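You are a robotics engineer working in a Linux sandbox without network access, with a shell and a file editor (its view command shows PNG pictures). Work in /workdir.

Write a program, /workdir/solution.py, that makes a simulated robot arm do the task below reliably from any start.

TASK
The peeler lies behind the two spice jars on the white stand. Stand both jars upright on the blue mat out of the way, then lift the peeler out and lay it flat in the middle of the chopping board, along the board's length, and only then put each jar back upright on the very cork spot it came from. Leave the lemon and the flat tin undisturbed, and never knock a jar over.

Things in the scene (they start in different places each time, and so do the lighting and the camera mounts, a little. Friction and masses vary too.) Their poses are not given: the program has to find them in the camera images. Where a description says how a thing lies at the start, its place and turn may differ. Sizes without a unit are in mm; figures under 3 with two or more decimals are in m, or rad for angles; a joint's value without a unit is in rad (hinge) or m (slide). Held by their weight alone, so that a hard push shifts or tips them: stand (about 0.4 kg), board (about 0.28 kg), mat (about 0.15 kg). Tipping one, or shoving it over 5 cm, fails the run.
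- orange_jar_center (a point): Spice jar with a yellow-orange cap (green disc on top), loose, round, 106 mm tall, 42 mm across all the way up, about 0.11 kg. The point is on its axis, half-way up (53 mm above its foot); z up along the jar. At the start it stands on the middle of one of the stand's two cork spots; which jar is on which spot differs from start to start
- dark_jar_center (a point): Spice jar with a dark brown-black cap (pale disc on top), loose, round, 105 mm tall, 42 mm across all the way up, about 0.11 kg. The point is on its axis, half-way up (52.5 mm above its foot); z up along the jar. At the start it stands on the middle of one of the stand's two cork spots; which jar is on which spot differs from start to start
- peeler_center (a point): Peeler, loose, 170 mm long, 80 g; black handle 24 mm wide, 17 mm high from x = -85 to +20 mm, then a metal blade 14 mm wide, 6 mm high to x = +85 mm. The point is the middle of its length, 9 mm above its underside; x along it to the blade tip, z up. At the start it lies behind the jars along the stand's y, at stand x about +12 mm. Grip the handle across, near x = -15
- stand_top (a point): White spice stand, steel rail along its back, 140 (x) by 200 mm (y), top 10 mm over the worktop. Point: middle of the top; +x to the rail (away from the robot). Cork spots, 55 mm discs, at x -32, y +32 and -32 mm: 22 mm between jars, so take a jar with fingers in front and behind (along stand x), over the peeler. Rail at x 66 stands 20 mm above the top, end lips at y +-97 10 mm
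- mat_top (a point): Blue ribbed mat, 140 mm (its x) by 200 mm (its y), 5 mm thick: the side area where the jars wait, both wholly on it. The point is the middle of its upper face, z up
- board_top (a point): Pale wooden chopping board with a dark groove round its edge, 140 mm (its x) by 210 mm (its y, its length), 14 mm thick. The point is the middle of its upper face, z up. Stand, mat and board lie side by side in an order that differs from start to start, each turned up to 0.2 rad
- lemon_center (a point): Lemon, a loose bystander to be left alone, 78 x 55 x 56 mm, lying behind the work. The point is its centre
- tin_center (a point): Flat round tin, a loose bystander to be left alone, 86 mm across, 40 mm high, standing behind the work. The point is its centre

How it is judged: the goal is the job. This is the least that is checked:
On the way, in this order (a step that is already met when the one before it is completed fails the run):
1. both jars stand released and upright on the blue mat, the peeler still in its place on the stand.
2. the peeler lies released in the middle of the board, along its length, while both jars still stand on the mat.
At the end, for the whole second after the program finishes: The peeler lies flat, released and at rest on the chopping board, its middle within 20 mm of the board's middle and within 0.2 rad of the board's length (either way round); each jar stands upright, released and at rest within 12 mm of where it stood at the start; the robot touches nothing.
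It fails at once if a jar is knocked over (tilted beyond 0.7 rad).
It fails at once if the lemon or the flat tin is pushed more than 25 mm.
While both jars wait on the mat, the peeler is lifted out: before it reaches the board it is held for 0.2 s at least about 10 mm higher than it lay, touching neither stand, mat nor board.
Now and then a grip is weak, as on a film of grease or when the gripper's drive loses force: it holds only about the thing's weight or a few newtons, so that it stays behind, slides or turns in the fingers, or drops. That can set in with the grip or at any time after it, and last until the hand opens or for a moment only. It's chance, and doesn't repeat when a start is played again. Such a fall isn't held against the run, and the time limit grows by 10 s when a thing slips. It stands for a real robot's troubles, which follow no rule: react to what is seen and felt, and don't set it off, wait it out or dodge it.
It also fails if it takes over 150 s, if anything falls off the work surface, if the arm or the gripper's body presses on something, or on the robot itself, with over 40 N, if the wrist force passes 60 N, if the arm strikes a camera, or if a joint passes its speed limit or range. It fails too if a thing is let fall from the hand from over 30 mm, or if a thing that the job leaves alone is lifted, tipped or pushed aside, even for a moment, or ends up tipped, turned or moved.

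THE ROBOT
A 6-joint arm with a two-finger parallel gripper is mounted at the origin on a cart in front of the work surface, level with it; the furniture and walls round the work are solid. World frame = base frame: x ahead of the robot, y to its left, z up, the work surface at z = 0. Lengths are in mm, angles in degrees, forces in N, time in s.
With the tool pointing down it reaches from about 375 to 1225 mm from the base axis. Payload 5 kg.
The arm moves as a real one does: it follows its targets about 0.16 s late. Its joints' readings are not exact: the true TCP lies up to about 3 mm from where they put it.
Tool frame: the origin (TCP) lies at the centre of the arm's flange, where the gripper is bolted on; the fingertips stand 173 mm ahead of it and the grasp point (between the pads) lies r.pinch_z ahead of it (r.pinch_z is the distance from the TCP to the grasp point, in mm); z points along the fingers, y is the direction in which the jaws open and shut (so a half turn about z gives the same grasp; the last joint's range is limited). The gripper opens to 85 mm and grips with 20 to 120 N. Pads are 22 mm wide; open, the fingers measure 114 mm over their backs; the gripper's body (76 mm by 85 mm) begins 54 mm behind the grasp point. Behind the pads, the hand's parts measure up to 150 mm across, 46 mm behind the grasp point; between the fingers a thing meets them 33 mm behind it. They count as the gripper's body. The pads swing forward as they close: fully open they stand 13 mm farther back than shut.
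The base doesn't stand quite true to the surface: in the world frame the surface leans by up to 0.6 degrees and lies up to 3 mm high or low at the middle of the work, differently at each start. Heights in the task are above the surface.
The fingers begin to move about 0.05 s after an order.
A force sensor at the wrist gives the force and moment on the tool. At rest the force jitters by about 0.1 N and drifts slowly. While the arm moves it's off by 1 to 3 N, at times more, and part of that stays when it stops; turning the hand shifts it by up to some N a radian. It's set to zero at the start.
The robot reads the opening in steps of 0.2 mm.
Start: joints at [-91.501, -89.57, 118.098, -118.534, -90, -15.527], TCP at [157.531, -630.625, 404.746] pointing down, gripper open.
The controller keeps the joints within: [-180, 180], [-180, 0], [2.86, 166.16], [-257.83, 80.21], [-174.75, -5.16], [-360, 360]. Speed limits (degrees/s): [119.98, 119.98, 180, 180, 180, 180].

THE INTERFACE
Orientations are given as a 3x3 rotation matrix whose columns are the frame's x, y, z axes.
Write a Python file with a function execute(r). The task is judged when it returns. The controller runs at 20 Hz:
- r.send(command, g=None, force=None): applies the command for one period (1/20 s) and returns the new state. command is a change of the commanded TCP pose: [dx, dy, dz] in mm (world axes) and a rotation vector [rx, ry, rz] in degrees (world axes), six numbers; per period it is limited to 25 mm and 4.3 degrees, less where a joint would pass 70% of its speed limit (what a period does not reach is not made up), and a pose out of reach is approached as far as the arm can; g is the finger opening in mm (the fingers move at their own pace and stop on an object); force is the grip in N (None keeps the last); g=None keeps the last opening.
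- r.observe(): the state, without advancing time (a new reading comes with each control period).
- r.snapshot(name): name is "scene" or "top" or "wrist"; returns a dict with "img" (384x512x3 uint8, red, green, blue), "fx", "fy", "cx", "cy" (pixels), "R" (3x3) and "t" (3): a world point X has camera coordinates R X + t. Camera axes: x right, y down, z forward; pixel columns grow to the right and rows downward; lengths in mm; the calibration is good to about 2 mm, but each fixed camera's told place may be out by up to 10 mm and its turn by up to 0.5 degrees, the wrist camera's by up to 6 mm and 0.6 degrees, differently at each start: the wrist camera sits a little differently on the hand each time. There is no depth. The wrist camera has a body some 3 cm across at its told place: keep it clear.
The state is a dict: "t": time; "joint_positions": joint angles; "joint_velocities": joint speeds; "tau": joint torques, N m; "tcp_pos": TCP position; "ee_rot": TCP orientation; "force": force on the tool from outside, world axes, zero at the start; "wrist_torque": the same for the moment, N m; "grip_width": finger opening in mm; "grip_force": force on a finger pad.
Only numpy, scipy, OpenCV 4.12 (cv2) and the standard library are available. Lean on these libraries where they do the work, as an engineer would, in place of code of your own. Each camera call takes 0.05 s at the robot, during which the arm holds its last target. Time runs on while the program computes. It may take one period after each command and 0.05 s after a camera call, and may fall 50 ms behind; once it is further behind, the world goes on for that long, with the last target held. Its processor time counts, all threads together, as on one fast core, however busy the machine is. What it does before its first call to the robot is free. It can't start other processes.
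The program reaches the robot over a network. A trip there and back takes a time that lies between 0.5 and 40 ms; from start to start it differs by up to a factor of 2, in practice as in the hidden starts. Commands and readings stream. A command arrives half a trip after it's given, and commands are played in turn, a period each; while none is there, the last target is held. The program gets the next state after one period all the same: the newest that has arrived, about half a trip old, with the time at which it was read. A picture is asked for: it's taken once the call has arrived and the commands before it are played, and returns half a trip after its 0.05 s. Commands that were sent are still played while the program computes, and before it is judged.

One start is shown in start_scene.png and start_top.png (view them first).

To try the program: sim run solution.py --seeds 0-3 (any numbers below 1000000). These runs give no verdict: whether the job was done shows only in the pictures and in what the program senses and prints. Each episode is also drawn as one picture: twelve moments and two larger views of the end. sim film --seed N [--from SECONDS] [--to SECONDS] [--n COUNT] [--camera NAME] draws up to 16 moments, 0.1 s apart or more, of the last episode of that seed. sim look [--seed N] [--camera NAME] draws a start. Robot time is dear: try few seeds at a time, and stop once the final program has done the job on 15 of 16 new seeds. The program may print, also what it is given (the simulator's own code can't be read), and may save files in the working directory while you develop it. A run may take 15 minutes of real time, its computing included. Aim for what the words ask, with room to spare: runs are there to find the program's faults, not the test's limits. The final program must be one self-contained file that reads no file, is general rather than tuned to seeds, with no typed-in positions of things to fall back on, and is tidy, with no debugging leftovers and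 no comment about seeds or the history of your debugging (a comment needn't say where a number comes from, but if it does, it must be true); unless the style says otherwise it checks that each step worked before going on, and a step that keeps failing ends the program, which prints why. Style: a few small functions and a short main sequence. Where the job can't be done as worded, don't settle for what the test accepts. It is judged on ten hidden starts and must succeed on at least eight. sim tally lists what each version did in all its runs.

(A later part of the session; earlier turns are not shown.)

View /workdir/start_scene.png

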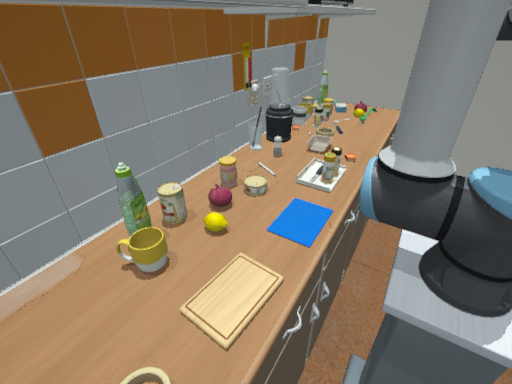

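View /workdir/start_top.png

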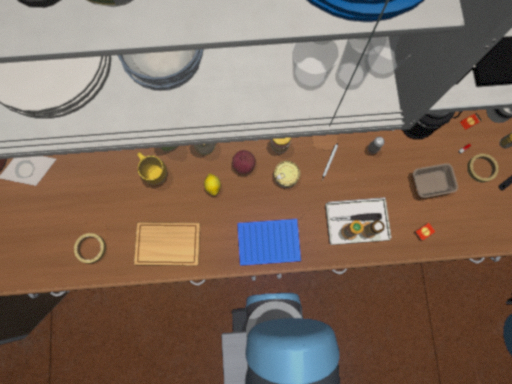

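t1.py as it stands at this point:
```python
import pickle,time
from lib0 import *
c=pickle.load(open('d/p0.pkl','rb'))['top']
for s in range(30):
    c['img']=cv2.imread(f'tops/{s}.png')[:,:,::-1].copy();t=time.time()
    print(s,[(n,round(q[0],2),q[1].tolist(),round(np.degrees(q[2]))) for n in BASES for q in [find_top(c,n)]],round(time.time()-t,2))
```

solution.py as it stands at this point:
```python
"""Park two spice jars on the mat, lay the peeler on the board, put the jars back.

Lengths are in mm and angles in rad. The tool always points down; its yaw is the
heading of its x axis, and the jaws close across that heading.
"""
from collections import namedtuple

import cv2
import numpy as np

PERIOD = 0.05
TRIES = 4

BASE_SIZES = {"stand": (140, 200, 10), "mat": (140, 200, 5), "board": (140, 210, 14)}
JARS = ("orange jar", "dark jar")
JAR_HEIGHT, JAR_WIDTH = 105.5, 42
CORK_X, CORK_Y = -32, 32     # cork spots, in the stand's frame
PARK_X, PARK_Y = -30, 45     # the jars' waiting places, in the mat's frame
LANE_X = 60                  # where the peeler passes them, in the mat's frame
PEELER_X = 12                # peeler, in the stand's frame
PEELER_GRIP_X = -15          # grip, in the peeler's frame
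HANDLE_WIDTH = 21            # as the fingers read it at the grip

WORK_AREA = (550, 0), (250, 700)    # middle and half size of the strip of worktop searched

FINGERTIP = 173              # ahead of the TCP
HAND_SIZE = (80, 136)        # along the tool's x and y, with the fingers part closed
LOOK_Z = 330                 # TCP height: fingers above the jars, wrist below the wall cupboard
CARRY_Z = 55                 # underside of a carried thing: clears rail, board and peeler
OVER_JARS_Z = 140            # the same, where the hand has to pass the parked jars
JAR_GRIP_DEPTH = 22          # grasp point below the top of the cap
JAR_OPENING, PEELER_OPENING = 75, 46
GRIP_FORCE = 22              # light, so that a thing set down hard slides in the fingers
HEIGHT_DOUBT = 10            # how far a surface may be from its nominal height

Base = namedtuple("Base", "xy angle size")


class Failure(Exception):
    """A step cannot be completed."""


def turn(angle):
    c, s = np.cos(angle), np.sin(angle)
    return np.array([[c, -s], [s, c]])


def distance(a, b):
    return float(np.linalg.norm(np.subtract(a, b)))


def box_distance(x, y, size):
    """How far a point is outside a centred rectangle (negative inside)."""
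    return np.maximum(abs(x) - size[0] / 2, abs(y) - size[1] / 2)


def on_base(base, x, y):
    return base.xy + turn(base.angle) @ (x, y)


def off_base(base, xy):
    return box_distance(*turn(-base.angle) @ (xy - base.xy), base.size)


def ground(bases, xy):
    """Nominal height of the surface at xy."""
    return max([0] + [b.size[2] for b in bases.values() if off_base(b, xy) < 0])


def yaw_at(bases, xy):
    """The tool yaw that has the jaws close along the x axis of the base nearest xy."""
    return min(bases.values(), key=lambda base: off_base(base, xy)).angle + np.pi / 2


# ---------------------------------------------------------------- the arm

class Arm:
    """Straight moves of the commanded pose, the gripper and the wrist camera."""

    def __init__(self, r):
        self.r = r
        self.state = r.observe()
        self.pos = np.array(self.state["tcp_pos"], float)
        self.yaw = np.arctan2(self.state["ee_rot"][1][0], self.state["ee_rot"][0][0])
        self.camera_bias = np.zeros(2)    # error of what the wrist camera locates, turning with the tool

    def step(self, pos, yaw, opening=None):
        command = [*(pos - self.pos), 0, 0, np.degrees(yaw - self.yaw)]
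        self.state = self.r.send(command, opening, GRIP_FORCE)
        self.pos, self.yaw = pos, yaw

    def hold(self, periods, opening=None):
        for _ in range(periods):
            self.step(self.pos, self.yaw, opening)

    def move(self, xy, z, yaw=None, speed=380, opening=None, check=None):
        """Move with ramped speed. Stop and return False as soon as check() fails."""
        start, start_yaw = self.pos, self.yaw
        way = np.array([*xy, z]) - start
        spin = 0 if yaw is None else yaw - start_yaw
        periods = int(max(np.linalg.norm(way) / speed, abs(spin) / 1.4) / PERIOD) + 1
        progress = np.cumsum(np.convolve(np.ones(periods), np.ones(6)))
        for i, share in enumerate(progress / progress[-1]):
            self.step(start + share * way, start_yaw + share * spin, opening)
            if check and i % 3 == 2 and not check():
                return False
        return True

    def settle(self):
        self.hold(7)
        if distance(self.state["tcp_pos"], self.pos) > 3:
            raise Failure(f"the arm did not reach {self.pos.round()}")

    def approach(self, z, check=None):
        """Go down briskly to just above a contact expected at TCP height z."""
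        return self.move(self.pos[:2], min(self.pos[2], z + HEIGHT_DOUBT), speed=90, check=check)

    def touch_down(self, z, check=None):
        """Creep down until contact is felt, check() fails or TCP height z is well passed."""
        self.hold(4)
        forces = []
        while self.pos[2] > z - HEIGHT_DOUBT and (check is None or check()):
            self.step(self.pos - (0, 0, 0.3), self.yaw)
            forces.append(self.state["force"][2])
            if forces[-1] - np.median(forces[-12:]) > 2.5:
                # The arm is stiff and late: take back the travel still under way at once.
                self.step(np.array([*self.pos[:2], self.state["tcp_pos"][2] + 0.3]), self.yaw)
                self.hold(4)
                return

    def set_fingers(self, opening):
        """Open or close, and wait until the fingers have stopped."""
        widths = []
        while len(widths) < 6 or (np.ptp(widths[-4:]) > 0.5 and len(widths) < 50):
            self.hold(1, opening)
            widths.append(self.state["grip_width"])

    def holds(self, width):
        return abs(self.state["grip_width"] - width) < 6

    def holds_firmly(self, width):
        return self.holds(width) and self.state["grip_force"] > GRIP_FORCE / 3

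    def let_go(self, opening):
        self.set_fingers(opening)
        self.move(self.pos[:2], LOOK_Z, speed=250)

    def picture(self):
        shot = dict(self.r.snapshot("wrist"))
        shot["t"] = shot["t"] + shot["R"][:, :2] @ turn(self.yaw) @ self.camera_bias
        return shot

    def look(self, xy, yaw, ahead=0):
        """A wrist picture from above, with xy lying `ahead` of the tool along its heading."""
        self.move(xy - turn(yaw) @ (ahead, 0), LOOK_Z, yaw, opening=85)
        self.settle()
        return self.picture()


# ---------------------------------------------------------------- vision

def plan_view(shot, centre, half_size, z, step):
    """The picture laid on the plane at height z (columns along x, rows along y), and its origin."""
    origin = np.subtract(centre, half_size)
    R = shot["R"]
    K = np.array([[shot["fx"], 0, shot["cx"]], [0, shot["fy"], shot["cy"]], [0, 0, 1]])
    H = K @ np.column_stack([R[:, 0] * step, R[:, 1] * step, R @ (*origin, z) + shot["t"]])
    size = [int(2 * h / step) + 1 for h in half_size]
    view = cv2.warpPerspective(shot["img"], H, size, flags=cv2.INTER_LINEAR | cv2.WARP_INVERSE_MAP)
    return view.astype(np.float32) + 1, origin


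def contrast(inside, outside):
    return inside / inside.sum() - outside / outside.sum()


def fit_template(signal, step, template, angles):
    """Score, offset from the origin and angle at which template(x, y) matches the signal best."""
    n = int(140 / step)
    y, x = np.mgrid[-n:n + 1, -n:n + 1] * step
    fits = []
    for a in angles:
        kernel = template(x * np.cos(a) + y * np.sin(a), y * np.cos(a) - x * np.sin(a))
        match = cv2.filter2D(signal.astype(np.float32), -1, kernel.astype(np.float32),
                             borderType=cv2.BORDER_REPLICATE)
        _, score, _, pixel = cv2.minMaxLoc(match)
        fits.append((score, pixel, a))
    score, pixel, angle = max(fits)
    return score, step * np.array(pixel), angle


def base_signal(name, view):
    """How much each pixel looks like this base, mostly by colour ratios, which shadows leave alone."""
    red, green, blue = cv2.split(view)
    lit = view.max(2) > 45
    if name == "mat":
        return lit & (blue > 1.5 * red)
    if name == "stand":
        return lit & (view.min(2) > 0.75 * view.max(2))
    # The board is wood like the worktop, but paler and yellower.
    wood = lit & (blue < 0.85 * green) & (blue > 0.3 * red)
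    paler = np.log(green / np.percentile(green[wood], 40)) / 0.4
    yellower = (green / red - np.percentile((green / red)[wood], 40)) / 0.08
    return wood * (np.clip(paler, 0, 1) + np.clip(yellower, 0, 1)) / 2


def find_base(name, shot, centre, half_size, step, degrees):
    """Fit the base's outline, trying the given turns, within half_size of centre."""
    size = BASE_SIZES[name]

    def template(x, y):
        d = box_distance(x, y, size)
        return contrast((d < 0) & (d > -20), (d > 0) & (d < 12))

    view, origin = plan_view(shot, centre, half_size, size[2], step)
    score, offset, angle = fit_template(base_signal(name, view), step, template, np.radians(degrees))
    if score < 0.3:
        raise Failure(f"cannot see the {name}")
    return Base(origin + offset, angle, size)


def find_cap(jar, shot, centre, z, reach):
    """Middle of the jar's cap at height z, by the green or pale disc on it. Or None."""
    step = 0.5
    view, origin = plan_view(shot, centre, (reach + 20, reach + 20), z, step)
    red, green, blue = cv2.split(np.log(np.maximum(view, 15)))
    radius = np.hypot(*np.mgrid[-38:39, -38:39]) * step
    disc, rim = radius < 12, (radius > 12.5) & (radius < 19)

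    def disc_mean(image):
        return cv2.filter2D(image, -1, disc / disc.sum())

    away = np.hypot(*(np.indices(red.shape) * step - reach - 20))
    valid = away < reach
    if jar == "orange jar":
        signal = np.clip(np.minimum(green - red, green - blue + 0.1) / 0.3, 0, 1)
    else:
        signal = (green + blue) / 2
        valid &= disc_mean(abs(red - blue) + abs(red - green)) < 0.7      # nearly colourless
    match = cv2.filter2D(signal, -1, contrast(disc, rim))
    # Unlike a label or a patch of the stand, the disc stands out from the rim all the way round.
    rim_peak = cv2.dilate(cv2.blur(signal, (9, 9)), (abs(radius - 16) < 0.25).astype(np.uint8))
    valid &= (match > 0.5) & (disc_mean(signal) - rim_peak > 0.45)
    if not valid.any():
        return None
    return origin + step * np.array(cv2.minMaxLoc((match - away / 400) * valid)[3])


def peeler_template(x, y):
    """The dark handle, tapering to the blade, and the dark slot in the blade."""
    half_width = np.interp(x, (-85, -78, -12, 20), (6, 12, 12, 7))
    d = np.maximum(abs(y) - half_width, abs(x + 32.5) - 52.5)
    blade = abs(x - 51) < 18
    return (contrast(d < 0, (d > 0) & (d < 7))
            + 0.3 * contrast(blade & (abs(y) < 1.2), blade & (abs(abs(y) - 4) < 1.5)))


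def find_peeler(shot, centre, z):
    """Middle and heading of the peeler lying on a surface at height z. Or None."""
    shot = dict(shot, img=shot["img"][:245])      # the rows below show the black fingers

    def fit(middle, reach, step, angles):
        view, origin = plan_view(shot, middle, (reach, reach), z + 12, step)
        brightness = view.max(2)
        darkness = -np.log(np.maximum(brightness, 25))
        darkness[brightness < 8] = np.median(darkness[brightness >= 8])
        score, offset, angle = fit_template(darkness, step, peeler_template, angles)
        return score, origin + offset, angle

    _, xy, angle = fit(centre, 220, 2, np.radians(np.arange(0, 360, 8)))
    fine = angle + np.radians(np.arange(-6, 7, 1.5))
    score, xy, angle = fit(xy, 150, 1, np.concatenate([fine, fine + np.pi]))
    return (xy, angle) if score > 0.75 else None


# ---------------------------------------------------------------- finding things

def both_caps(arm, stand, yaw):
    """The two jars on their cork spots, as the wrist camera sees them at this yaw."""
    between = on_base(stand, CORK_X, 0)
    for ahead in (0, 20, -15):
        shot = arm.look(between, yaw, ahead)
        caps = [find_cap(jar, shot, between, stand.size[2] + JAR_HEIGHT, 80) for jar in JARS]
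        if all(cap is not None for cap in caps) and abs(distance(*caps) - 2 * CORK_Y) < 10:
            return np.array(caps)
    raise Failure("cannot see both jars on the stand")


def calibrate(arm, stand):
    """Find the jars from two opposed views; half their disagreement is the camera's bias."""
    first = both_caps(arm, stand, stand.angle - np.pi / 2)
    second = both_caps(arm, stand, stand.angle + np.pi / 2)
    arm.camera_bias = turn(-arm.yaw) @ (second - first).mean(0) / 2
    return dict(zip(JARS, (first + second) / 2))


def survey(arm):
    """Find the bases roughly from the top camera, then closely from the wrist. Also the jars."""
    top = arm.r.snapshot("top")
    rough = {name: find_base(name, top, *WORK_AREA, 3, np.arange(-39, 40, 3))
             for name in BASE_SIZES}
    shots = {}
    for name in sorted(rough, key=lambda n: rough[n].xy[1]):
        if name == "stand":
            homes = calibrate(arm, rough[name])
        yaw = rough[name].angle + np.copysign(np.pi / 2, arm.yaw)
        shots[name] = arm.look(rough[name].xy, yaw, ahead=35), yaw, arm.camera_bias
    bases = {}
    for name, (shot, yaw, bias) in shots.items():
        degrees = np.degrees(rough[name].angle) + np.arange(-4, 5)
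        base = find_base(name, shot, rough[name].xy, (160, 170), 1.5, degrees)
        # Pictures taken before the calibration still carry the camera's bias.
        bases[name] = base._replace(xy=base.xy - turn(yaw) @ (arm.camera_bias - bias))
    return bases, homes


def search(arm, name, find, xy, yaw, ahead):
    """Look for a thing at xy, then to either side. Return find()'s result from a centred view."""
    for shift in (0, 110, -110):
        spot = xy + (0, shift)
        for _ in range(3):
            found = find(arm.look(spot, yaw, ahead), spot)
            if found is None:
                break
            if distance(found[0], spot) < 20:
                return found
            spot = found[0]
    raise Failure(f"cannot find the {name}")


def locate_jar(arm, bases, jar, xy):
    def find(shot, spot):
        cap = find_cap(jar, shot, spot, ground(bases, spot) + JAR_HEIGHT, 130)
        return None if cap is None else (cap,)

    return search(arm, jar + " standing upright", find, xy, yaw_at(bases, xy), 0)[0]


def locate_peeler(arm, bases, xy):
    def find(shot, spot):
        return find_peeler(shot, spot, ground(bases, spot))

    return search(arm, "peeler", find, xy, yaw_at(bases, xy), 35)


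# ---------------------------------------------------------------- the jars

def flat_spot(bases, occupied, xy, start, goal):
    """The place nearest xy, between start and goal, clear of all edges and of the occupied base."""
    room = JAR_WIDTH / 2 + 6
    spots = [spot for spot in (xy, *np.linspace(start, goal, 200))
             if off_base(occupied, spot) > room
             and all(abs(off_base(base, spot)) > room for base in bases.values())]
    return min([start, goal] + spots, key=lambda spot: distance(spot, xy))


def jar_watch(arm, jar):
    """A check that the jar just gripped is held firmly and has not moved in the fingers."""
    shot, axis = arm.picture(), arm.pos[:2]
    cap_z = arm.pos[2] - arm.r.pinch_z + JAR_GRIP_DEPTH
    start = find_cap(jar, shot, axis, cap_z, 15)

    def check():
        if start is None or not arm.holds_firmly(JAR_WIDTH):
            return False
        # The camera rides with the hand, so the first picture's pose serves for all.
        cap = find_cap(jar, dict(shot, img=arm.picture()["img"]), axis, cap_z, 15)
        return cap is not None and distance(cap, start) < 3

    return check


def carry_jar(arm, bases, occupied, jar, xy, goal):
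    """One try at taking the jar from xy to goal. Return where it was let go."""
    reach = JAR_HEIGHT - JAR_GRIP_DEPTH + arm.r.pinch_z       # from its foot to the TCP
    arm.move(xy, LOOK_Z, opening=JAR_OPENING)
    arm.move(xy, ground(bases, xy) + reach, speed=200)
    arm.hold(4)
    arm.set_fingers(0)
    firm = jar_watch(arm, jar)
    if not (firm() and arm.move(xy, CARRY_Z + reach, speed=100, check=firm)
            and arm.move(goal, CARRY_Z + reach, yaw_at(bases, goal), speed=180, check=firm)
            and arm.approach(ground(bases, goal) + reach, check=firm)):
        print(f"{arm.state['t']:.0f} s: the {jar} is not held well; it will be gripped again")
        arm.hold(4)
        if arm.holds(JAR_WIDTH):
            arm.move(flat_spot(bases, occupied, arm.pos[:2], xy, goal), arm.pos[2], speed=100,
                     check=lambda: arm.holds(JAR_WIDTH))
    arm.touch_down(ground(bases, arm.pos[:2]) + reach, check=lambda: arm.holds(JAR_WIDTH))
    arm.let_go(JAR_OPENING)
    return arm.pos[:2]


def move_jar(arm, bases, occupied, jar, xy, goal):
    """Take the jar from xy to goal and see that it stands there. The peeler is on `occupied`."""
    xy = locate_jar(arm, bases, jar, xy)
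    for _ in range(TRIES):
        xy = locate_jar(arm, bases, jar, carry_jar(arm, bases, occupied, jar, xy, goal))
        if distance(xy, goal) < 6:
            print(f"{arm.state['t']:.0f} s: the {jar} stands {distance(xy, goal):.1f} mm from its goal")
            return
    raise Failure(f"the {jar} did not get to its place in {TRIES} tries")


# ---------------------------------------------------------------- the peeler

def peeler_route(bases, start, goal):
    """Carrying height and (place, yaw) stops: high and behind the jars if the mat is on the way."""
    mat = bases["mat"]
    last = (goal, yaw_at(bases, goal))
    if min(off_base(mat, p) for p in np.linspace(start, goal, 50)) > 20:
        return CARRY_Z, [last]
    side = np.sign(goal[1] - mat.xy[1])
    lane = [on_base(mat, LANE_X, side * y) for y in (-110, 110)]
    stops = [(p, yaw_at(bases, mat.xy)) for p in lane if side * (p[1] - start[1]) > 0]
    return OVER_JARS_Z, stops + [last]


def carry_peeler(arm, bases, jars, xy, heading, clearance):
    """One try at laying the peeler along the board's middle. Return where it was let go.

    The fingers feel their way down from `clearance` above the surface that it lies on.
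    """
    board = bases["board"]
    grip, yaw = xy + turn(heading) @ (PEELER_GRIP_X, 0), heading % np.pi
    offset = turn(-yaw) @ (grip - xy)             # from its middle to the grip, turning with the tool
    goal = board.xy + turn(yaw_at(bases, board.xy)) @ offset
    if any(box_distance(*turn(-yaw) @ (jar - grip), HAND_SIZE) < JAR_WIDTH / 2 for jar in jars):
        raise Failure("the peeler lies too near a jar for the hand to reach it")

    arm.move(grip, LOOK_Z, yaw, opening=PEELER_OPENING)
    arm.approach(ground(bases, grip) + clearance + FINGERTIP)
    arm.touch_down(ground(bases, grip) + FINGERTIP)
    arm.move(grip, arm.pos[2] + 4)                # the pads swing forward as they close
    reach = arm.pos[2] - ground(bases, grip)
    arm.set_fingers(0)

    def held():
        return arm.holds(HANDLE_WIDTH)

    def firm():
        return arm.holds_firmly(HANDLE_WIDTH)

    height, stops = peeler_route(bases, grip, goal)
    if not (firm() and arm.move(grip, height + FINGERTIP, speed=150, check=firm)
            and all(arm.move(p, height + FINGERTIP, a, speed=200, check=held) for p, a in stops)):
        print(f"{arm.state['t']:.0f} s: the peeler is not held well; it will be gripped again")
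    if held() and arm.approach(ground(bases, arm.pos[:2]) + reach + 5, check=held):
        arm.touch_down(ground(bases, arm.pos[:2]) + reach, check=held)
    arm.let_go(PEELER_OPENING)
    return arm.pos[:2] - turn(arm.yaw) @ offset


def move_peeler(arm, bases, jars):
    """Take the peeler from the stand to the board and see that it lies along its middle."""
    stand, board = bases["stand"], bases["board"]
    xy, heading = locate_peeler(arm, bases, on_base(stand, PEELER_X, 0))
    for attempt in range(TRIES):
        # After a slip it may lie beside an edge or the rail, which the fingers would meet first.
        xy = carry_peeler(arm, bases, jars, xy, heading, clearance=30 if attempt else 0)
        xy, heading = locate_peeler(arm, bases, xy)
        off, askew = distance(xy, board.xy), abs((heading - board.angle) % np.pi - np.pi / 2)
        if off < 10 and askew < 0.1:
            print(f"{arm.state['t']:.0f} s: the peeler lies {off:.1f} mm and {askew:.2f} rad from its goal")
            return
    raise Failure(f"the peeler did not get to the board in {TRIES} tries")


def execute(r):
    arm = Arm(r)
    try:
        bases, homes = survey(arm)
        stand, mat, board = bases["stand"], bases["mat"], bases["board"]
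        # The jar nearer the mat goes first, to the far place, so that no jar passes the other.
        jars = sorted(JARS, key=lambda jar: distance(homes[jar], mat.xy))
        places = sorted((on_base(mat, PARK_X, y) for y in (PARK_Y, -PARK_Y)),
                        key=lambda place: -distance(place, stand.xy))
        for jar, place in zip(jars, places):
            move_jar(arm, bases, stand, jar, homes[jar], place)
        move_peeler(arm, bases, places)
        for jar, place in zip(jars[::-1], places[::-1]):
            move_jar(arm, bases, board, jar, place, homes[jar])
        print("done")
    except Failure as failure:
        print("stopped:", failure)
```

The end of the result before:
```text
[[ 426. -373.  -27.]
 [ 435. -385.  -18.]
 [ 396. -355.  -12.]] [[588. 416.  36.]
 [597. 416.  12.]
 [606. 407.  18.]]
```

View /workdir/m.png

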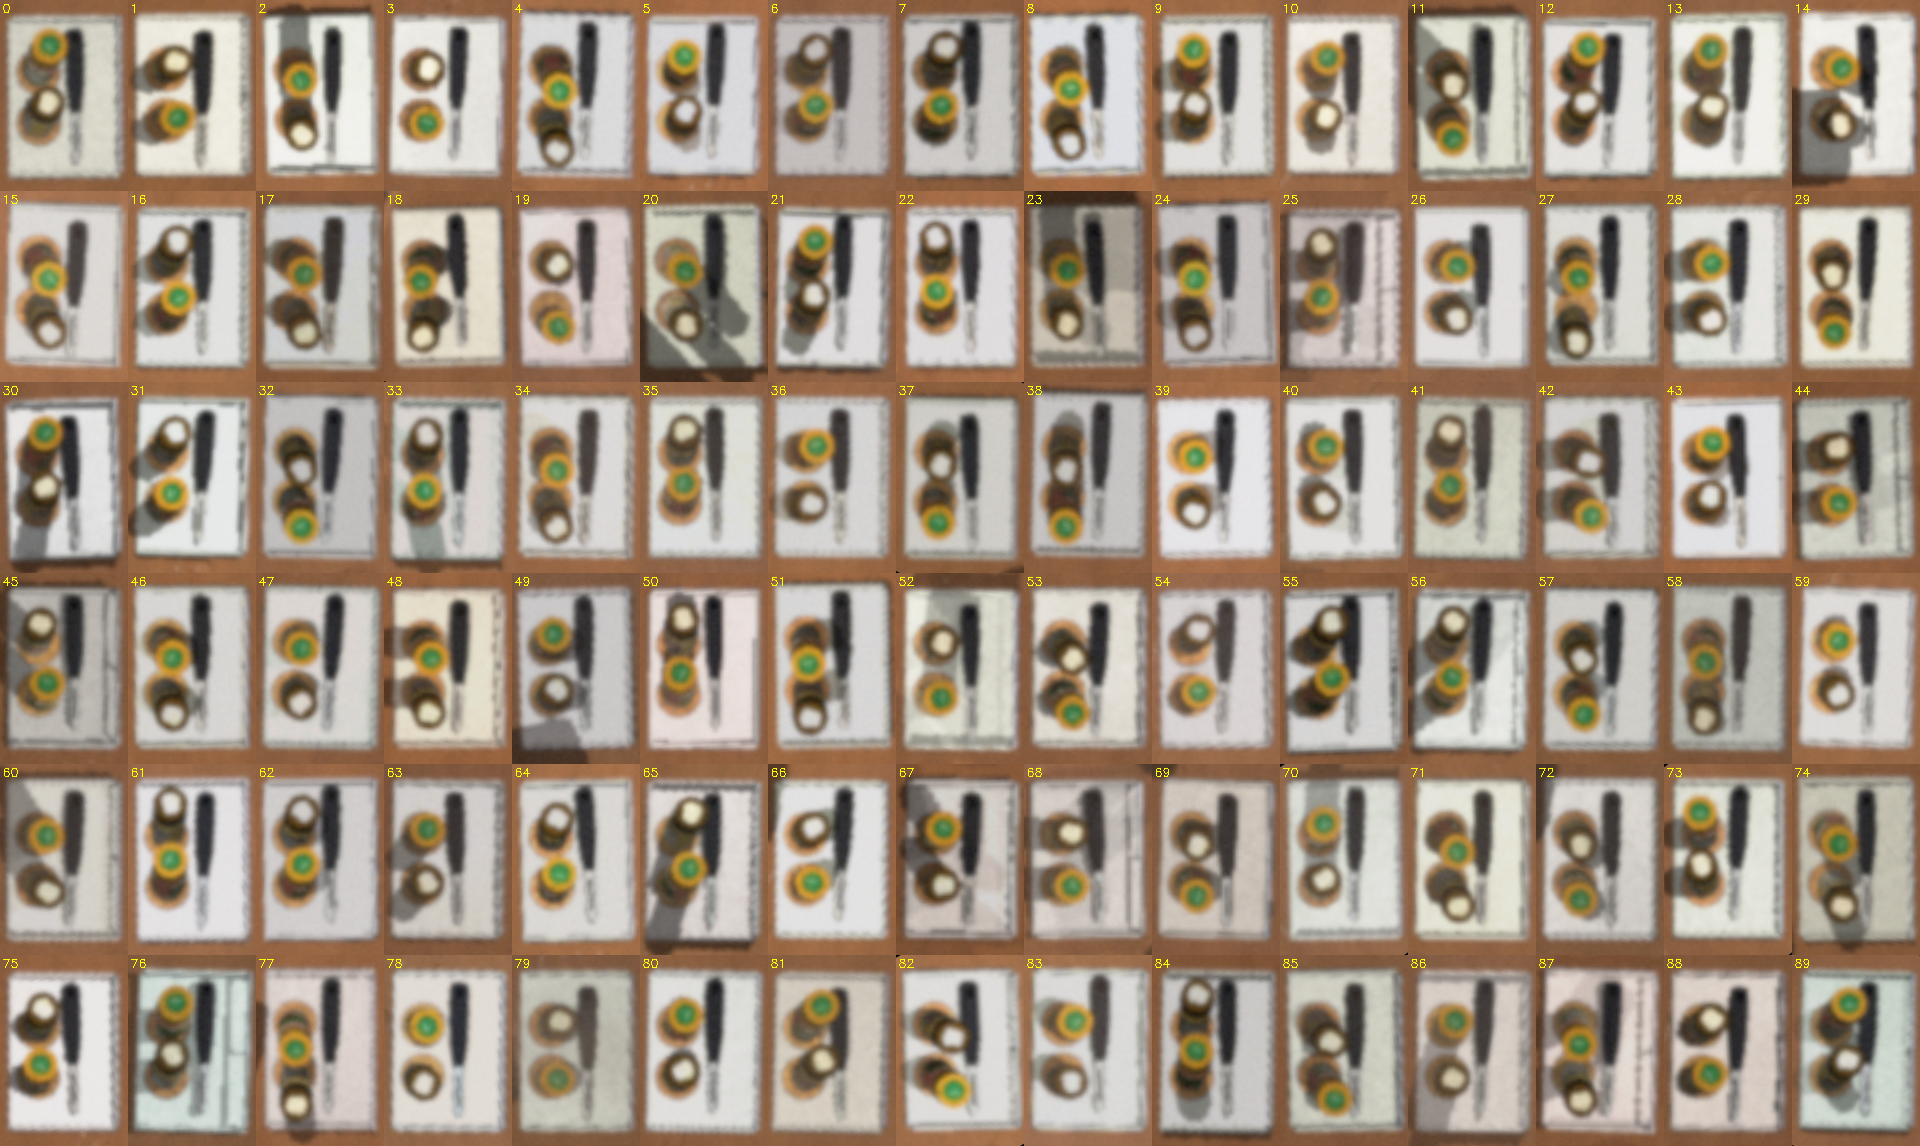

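```bash
cd /workdir; python3 - <<'E'
s=open('solution.py').read()
def rep(a,b):
    global s
    assert s.count(a)==1,a
    s=s.replace(a,b)
rep("CORK_X, CORK_Y = -32, 32     #","CORK_X = -32                 #")
rep("JAR_HEIGHT, 80) for jar","JAR_HEIGHT, 100) for jar")
rep("abs(distance(*caps) - 2 * CORK_Y) < 10","distance(*caps) > JAR_WIDTH - 5")
rep("np.arange(-39, 40, 3)","np.arange(-54, 55, 3)")
rep("The two jars on their cork spots,","The two jars on the stand,")
open('solution.py','w').write(s)
import pickle,cv2
from solution import *
c=pickle.load(open('d/p0.pkl','rb'))['top']
for s in range(90):
    c['img']=cv2.imread(f'tops/{s}.png')[:,:,::-1].copy()
    B=[find_base(n,c,*WORK_AREA,3,np.arange(-54,55,3)) for n in BASE_SIZES]
    if abs(B[0].angle)>.5 or min(np.hypot(*b.xy) for b in B)<440 or B[0].xy[0]>575 or B[1].xy[0]>590 and abs(B[1].xy[1])<150: print(s,[(b.xy.tolist(),round(np.degrees(b.angle))) for b in B])
E
```

```text
55 [([588, -343], 0), ([540, 80], 12), ([519, 323], 18)]
69 [([474, 236], 0), ([486, -289], 6), ([426, -40], 0)]
70 [([507, 44], 33), ([465, -271], -6), ([486, 341], -12)]
73 [([492, -226], 36), ([510, 110], -6), ([429, 389], -3)]
82 [([522, 416], 30), ([507, -271], -3), ([447, 107], -6)]
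84 [([537, -343], 12), ([435, -13], -3), ([549, 332], -6)]
89 [([501, -328], -24), ([549, 404], 9), ([426, 80], 3)]
```

```bash
cd /workdir; sim run solution.py --seeds 104; sim run solution.py --seeds 73; sim run solution.py --seeds 84; sim run solution.py --seeds 55
```

```text
seed 104: ran (82.8 s, 1.08 s of it while the program computed)
  peaks (forces smoothed over 0.04 s; joint_speed as a share of its limit): {'wrist_N': 20.59, 'joint_speed': 0.44}
  printed:
    22 s: the dark jar stands 1.0 mm from its goal
    35 s: the orange jar stands 1.4 mm from its goal
    54 s: the peeler lies 1.0 mm and 0.03 rad from its goal
    67 s: the orange jar stands 1.1 mm from its goal
    81 s: the dark jar stands 1.6 mm from its goal
    done
seed 104 drawn, picture: /workdir/pics/film_22_104.png
1 run
seed 73: ran (85.74 s, 1.02 s of it while the program computed)
  peaks (forces smoothed over 0.04 s; joint_speed as a share of its limit): {'wrist_N': 16.94, 'joint_speed': 0.49}
  printed:
    24 s: the dark jar stands 1.1 mm from its goal
    37 s: the orange jar stands 0.7 mm from its goal
    57 s: the peeler lies 1.4 mm and 0.02 rad from its goal
    70 s: the orange jar stands 0.7 mm from its goal
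    84 s: the dark jar stands 1.1 mm from its goal
    done
seed 73 drawn, picture: /workdir/pics/film_23_73.png
1 run
seed 84: ran (83.28 s, 1.0 s of it while the program computed)
  peaks (forces smoothed over 0.04 s; joint_speed as a share of its limit): {'wrist_N': 14.76, 'joint_speed': 0.44}
  printed:
    24 s: the orange jar stands 0.0 mm from its goal
    38 s: the dark jar stands 0.0 mm from its goal
    54 s: the peeler lies 0.0 mm and 0.02 rad from its goal
    68 s: the dark jar stands 0.7 mm from its goal
    82 s: the orange jar stands 0.7 mm from its goal
    done
seed 84 drawn, picture: /workdir/pics/film_24_84.png
1 run
seed 55: ran (88.11 s, 1.04 s of it while the program computed)
  peaks (forces smoothed over 0.04 s; joint_speed as a share of its limit): {'wrist_N': 14.93, 'joint_speed': 0.44}
  printed:
    25 s: the orange jar stands 0.5 mm from its goal
    39 s: the dark jar stands 1.0 mm from its goal
    59 s: the peeler lies 1.0 mm and 0.00 rad from its goal
    72 s: the dark jar stands 0.7 mm from its goal
    87 s: the orange jar stands 0.7 mm from its goal
    done
seed 55 drawn, picture: /workdir/pics/film_25_55.png
1 run
```

View /workdir/pics/film_23_73.png

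```bash
cd /workdir; sim film --seed 55 --from 44 --to 59 --n 16 --camera scene
```

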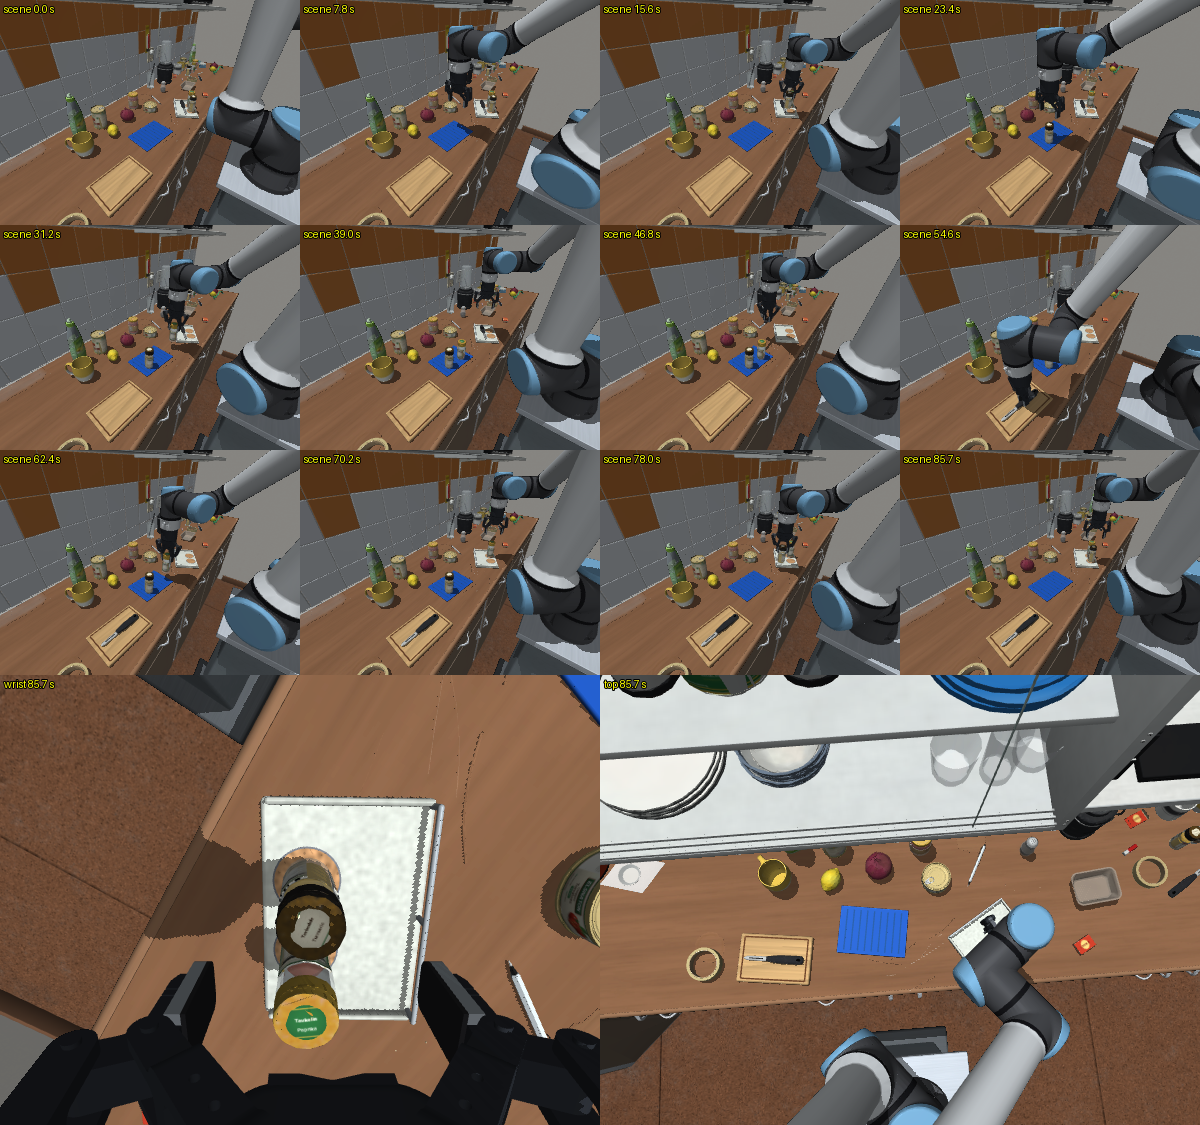

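```text
picture: /workdir/pics/part_1_55.png
```

```bash
cd /workdir; sim run solution.py --seeds 200-207 | grep -v drawn
```

```text
seed 200: ran (83.15 s, 1.08 s of it while the program computed)
  peaks (forces smoothed over 0.04 s; joint_speed as a share of its limit): {'wrist_N': 14.95, 'joint_speed': 0.44}
  printed:
    22 s: the dark jar stands 1.1 mm from its goal
    35 s: the orange jar stands 1.1 mm from its goal
    54 s: the peeler lies 1.4 mm and 0.03 rad from its goal
    68 s: the orange jar stands 1.1 mm from its goal
    82 s: the dark jar stands 0.7 mm from its goal
    done
seed 201: ran (93.67 s, 1.24 s of it while the program computed)
  peaks (forces smoothed over 0.04 s; joint_speed as a share of its limit): {'wrist_N': 15.25, 'joint_speed': 0.45}
  printed:
    22 s: the orange jar stands 1.1 mm from its goal
    34 s: the dark jar stands 1.0 mm from its goal
    42 s: the peeler is not held well; it will be gripped again
    65 s: the peeler lies 2.0 mm and 0.01 rad from its goal
    79 s: the dark jar stands 1.1 mm from its goal
    92 s: the orange jar stands 1.1 mm from its goal
    done
seed 202: ran (80.23 s, 1.11 s of it while the program computed)
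  peaks (forces smoothed over 0.04 s; joint_speed as a share of its limit): {'wrist_N': 25.77, 'joint_speed': 0.44}
  printed:
    22 s: the orange jar stands 1.0 mm from its goal
    35 s: the dark jar stands 1.0 mm from its goal
    51 s: the peeler lies 0.0 mm and 0.01 rad from its goal
    65 s: the dark jar stands 0.5 mm from its goal
    79 s: the orange jar stands 0.7 mm from its goal
    done
seed 203: ran (77.6 s, 0.98 s of it while the program computed)
  peaks (forces smoothed over 0.04 s; joint_speed as a share of its limit): {'wrist_N': 19.71, 'joint_speed': 0.44}
  printed:
    22 s: the dark jar stands 0.7 mm from its goal
    35 s: the orange jar stands 0.5 mm from its goal
    50 s: the peeler lies 3.0 mm and 0.01 rad from its goal
    63 s: the orange jar stands 0.5 mm from its goal
    76 s: the dark jar stands 0.5 mm from its goal
    done
seed 204: ran (80.57 s, 1.02 s of it while the program computed)
  peaks (forces smoothed over 0.04 s; joint_speed as a share of its limit): {'wrist_N': 23.33, 'joint_speed': 0.44}
  printed:
    23 s: the dark jar stands 0.7 mm from its goal
    37 s: the orange jar stands 0.7 mm from its goal
    52 s: the peeler lies 1.4 mm and 0.00 rad from its goal
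    66 s: the orange jar stands 0.5 mm from its goal
    79 s: the dark jar stands 0.5 mm from its goal
    done
seed 205: ran (82.08 s, 0.99 s of it while the program computed)
  peaks (forces smoothed over 0.04 s; joint_speed as a share of its limit): {'wrist_N': 18.34, 'joint_speed': 0.44}
  printed:
    23 s: the dark jar stands 0.0 mm from its goal
    35 s: the orange jar stands 0.5 mm from its goal
    54 s: the peeler lies 1.0 mm and 0.01 rad from its goal
    67 s: the orange jar stands 0.7 mm from its goal
    81 s: the dark jar stands 0.5 mm from its goal
    done
seed 206: ran (81.68 s, 1.01 s of it while the program computed)
  peaks (forces smoothed over 0.04 s; joint_speed as a share of its limit): {'wrist_N': 17.33, 'joint_speed': 0.44}
  printed:
    22 s: the orange jar stands 0.7 mm from its goal
    36 s: the dark jar stands 0.5 mm from its goal
    52 s: the peeler lies 2.2 mm and 0.02 rad from its goal
    66 s: the dark jar stands 0.7 mm from its goal
    80 s: the orange jar stands 0.5 mm from its goal
    done
seed 207: ran (99.22 s, 1.07 s of it while the program computed)
  peaks (forces smoothed over 0.04 s; joint_speed as a share of its limit): {'wrist_N': 20.54, 'joint_speed': 0.44}
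  printed:
    27 s: the orange jar stands 0.0 mm from its goal
    46 s: the dark jar stands 0.5 mm from its goal
    62 s: the peeler lies 1.4 mm and 0.00 rad from its goal
    79 s: the dark jar stands 0.0 mm from its goal
    98 s: the orange jar stands 0.0 mm from its goal
    done
8 run
```

```bash
cd /workdir; sim film --seed 201 --from 40 --to 44.5 --n 16 --camera wrist; sim run solution.py --seeds 208-215 | grep -v drawn
```

View /workdir/pics/part_2_201.png

```text
picture: /workdir/pics/part_2_201.png
seed 208: ran (76.45 s, 1.08 s of it while the program computed)
  peaks (forces smoothed over 0.04 s; joint_speed as a share of its limit): {'wrist_N': 18.25, 'joint_speed': 0.44}
  printed:
    21 s: the orange jar stands 0.7 mm from its goal
    33 s: the dark jar stands 0.5 mm from its goal
    49 s: the peeler lies 2.0 mm and 0.00 rad from its goal
    62 s: the dark jar stands 0.5 mm from its goal
    75 s: the orange jar stands 0.5 mm from its goal
    done
seed 209: ran (88.86 s, 1.02 s of it while the program computed)
  peaks (forces smoothed over 0.04 s; joint_speed as a share of its limit): {'wrist_N': 23.95, 'joint_speed': 0.44}
  printed:
    25 s: the dark jar stands 0.5 mm from its goal
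    41 s: the orange jar stands 1.0 mm from its goal
    57 s: the peeler lies 1.0 mm and 0.02 rad from its goal
    72 s: the orange jar stands 0.5 mm from its goal
    87 s: the dark jar stands 0.0 mm from its goal
    done
seed 210: ran (82.85 s, 1.08 s of it while the program computed)
  peaks (forces smoothed over 0.04 s; joint_speed as a share of its limit): {'wrist_N': 22.61, 'joint_speed': 0.44}
  printed:
    23 s: the orange jar stands 0.7 mm from its goal
    36 s: the dark jar stands 0.7 mm from its goal
    52 s: the peeler lies 1.0 mm and 0.01 rad from its goal
    67 s: the dark jar stands 0.5 mm from its goal
    81 s: the orange jar stands 1.0 mm from its goal
    done
seed 211: ran (92.56 s, 1.24 s of it while the program computed)
  peaks (forces smoothed over 0.04 s; joint_speed as a share of its limit): {'wrist_N': 19.17, 'joint_speed': 0.44}
  printed:
    22 s: the orange jar stands 0.7 mm from its goal
    34 s: the dark jar stands 0.5 mm from its goal
    41 s: the peeler is not held well; it will be gripped again
    66 s: the peeler lies 0.0 mm and 0.02 rad from its goal
    79 s: the dark jar stands 0.5 mm from its goal
    91 s: the orange jar stands 0.7 mm from its goal
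    done
seed 212: ran (77.39 s, 0.98 s of it while the program computed)
  peaks (forces smoothed over 0.04 s; joint_speed as a share of its limit): {'wrist_N': 18.36, 'joint_speed': 0.44}
  printed:
    22 s: the orange jar stands 0.0 mm from its goal
    34 s: the dark jar stands 0.5 mm from its goal
    49 s: the peeler lies 1.0 mm and 0.01 rad from its goal
    63 s: the dark jar stands 0.5 mm from its goal
    76 s: the orange jar stands 0.0 mm from its goal
    done
seed 213: ran (84.83 s, 1.02 s of it while the program computed)
  peaks (forces smoothed over 0.04 s; joint_speed as a share of its limit): {'wrist_N': 13.48, 'joint_speed': 0.44}
  printed:
    23 s: the orange jar stands 0.5 mm from its goal
    37 s: the dark jar stands 0.5 mm from its goal
    56 s: the peeler lies 1.4 mm and 0.00 rad from its goal
    69 s: the dark jar stands 0.5 mm from its goal
    83 s: the orange jar stands 0.5 mm from its goal
    done
seed 214: ran (93.62 s, 1.01 s of it while the program computed)
  peaks (forces smoothed over 0.04 s; joint_speed as a share of its limit): {'wrist_N': 16.2, 'joint_speed': 0.44}
  printed:
    25 s: the orange jar stands 2.5 mm from its goal
    41 s: the dark jar stands 2.5 mm from its goal
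    57 s: the peeler lies 1.0 mm and 0.03 rad from its goal
    74 s: the dark jar stands 2.9 mm from its goal
    92 s: the orange jar stands 2.9 mm from its goal
    done
seed 215: ran (79.21 s, 1.04 s of it while the program computed)
  peaks (forces smoothed over 0.04 s; joint_speed as a share of its limit): {'wrist_N': 16.13, 'joint_speed': 0.44}
  printed:
    21 s: the dark jar stands 0.5 mm from its goal
    34 s: the orange jar stands 0.5 mm from its goal
    51 s: the peeler lies 1.4 mm and 0.01 rad from its goal
    65 s: the orange jar stands 1.0 mm from its goal
    78 s: the dark jar stands 0.7 mm from its goal
    done
8 run
```

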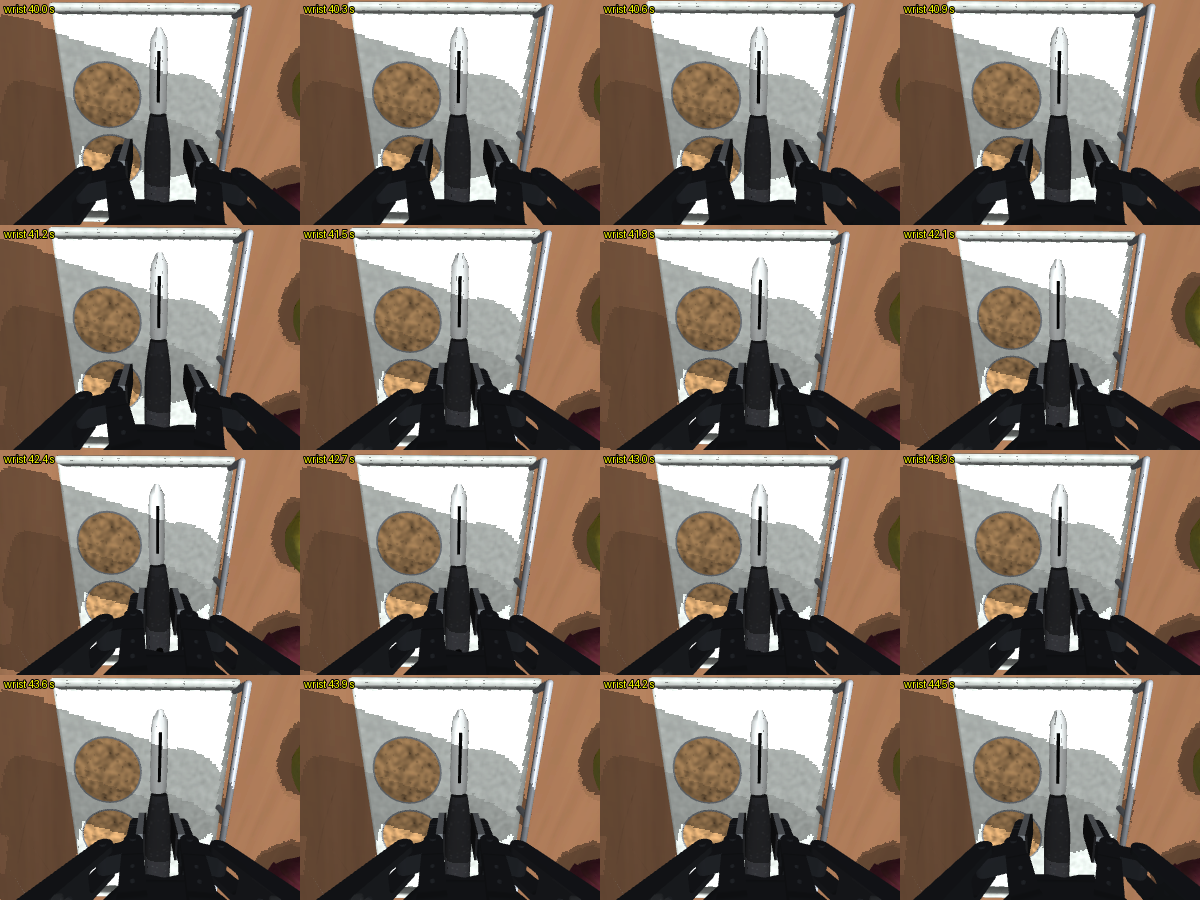

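```bash
cd /workdir; python3 - <<'E'
import glob,cv2,numpy as np
I=[]
for s in range(200,216):
    i=cv2.imread(glob.glob(f'pics/film_*_{s}.png')[0])
    a=np.hstack([i[770:1070,200:470],i[800:1100,660:1130]]);a=cv2.resize(a,None,fx=.67,fy=.67,interpolation=cv2.INTER_AREA);cv2.putText(a,str(s),(4,16),0,.6,(0,255,255),2);I.append(a)
cv2.imwrite('m.png',np.vstack([np.hstack(I[k:k+4]) for k in range(0,16,4)]))
E
sim film --seed 211 --from 39.5 --to 44 --n 16 --camera wrist; sim tally; grep -n "DBG\|seed" solution.py
```

View /workdir/m.png

View /workdir/pics/part_3_211.png

```text
picture: /workdir/pics/part_3_211.png
version 1, probe.py: 1 runs, on seeds 0; peak wrist force 0 N, highest fall 0 mm, largest shift of a thing to be left alone 0 mm
version 2, probe.py: 3 runs, on seeds 0,20,25; peak wrist force 60 N, highest fall 0 mm, largest shift of a thing to be left alone 0 mm
version 3, dev.py: 2 runs, on seeds 0-1; peak wrist force 21 N, highest fall 0 mm, largest shift of a thing to be left alone 505 mm
version 4, dev.py: 4 runs, on seeds 1-4; peak wrist force 23 N, highest fall 0 mm, largest shift of a thing to be left alone 2 mm
version 5, dev.py: 1 runs, on seeds 5; peak wrist force 14 N, highest fall 25 mm, largest shift of a thing to be left alone 264 mm
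version 6, dev.py: 1 runs, on seeds 6; peak wrist force 27 N, highest fall 86 mm, largest shift of a thing to be left alone 3 mm
version 7, solution.py: 8 runs, on seeds 100-107; peak wrist force 24 N, highest fall 0 mm, largest shift of a thing to be left alone 2 mm
version 8, dev.py: 1 runs, on seeds 104; peak wrist force 2 N, highest fall 0 mm, largest shift of a thing to be left alone 0 mm
version 9, solution.py as it stands: 20 runs, on seeds 55,73,84,104,200-215; peak wrist force 26 N, highest fall 0 mm, largest shift of a thing to be left alone 3 mm
```

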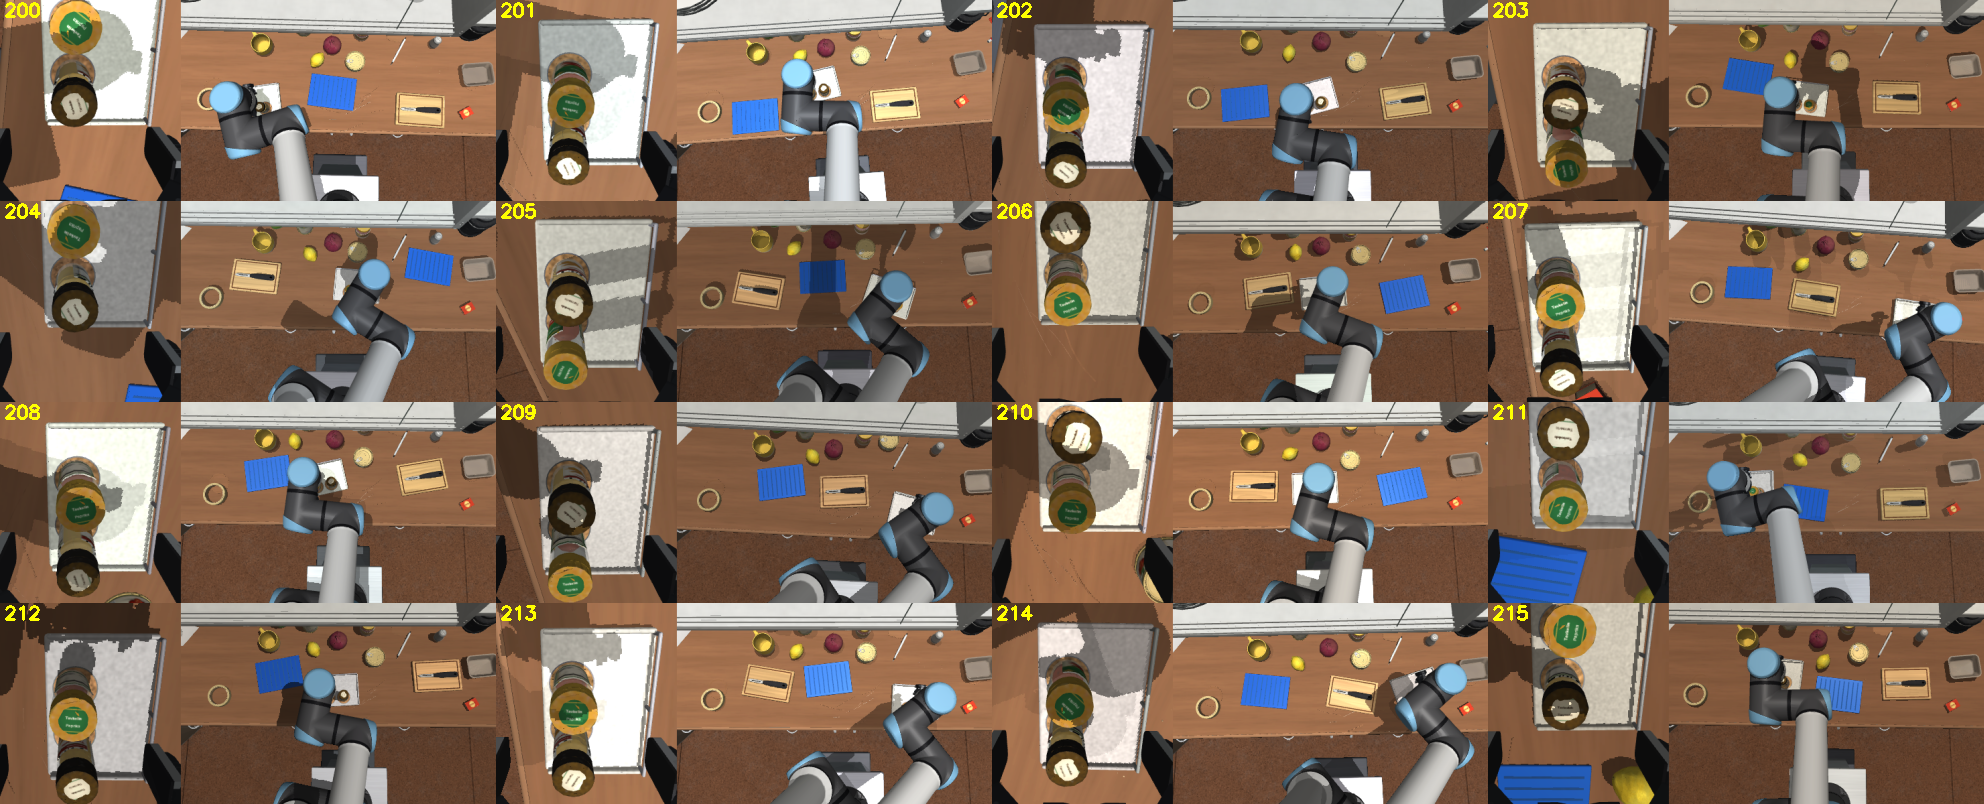

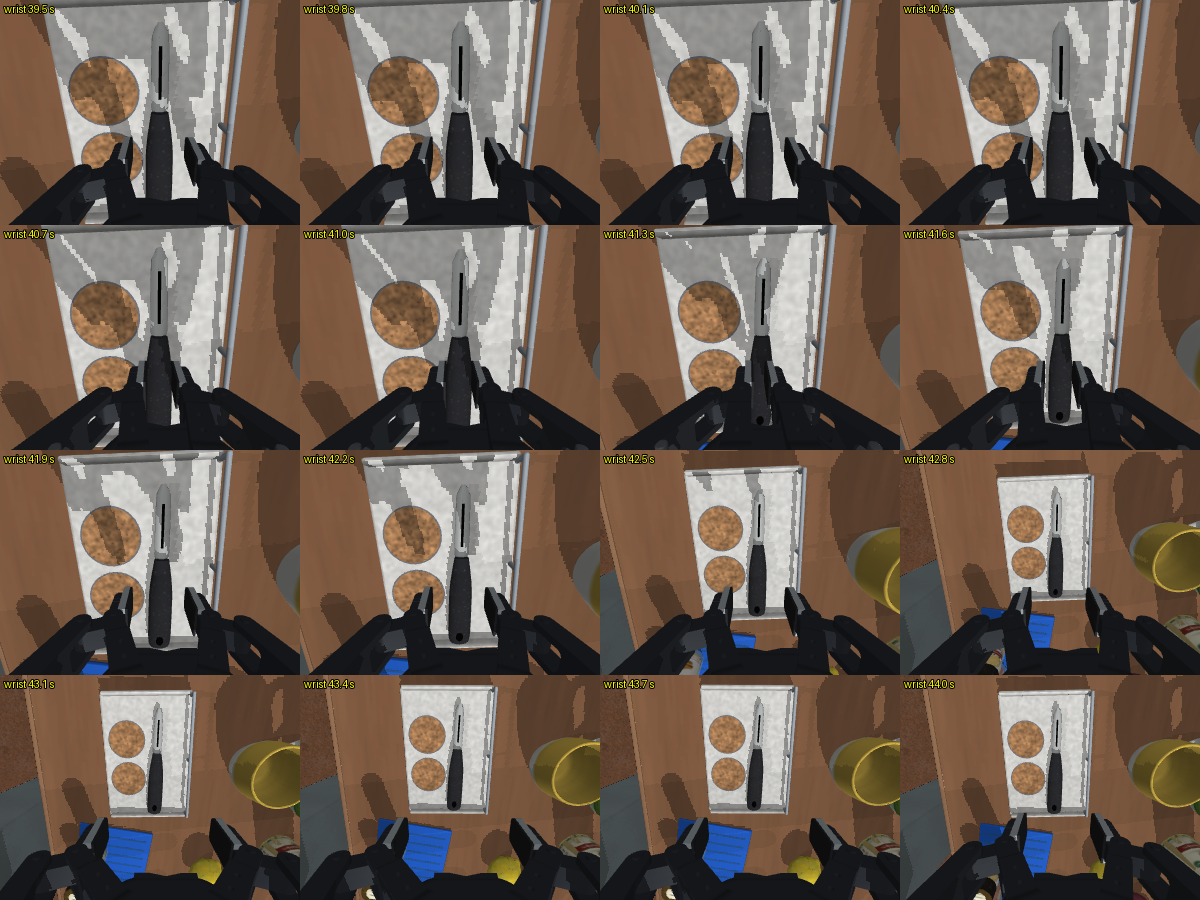

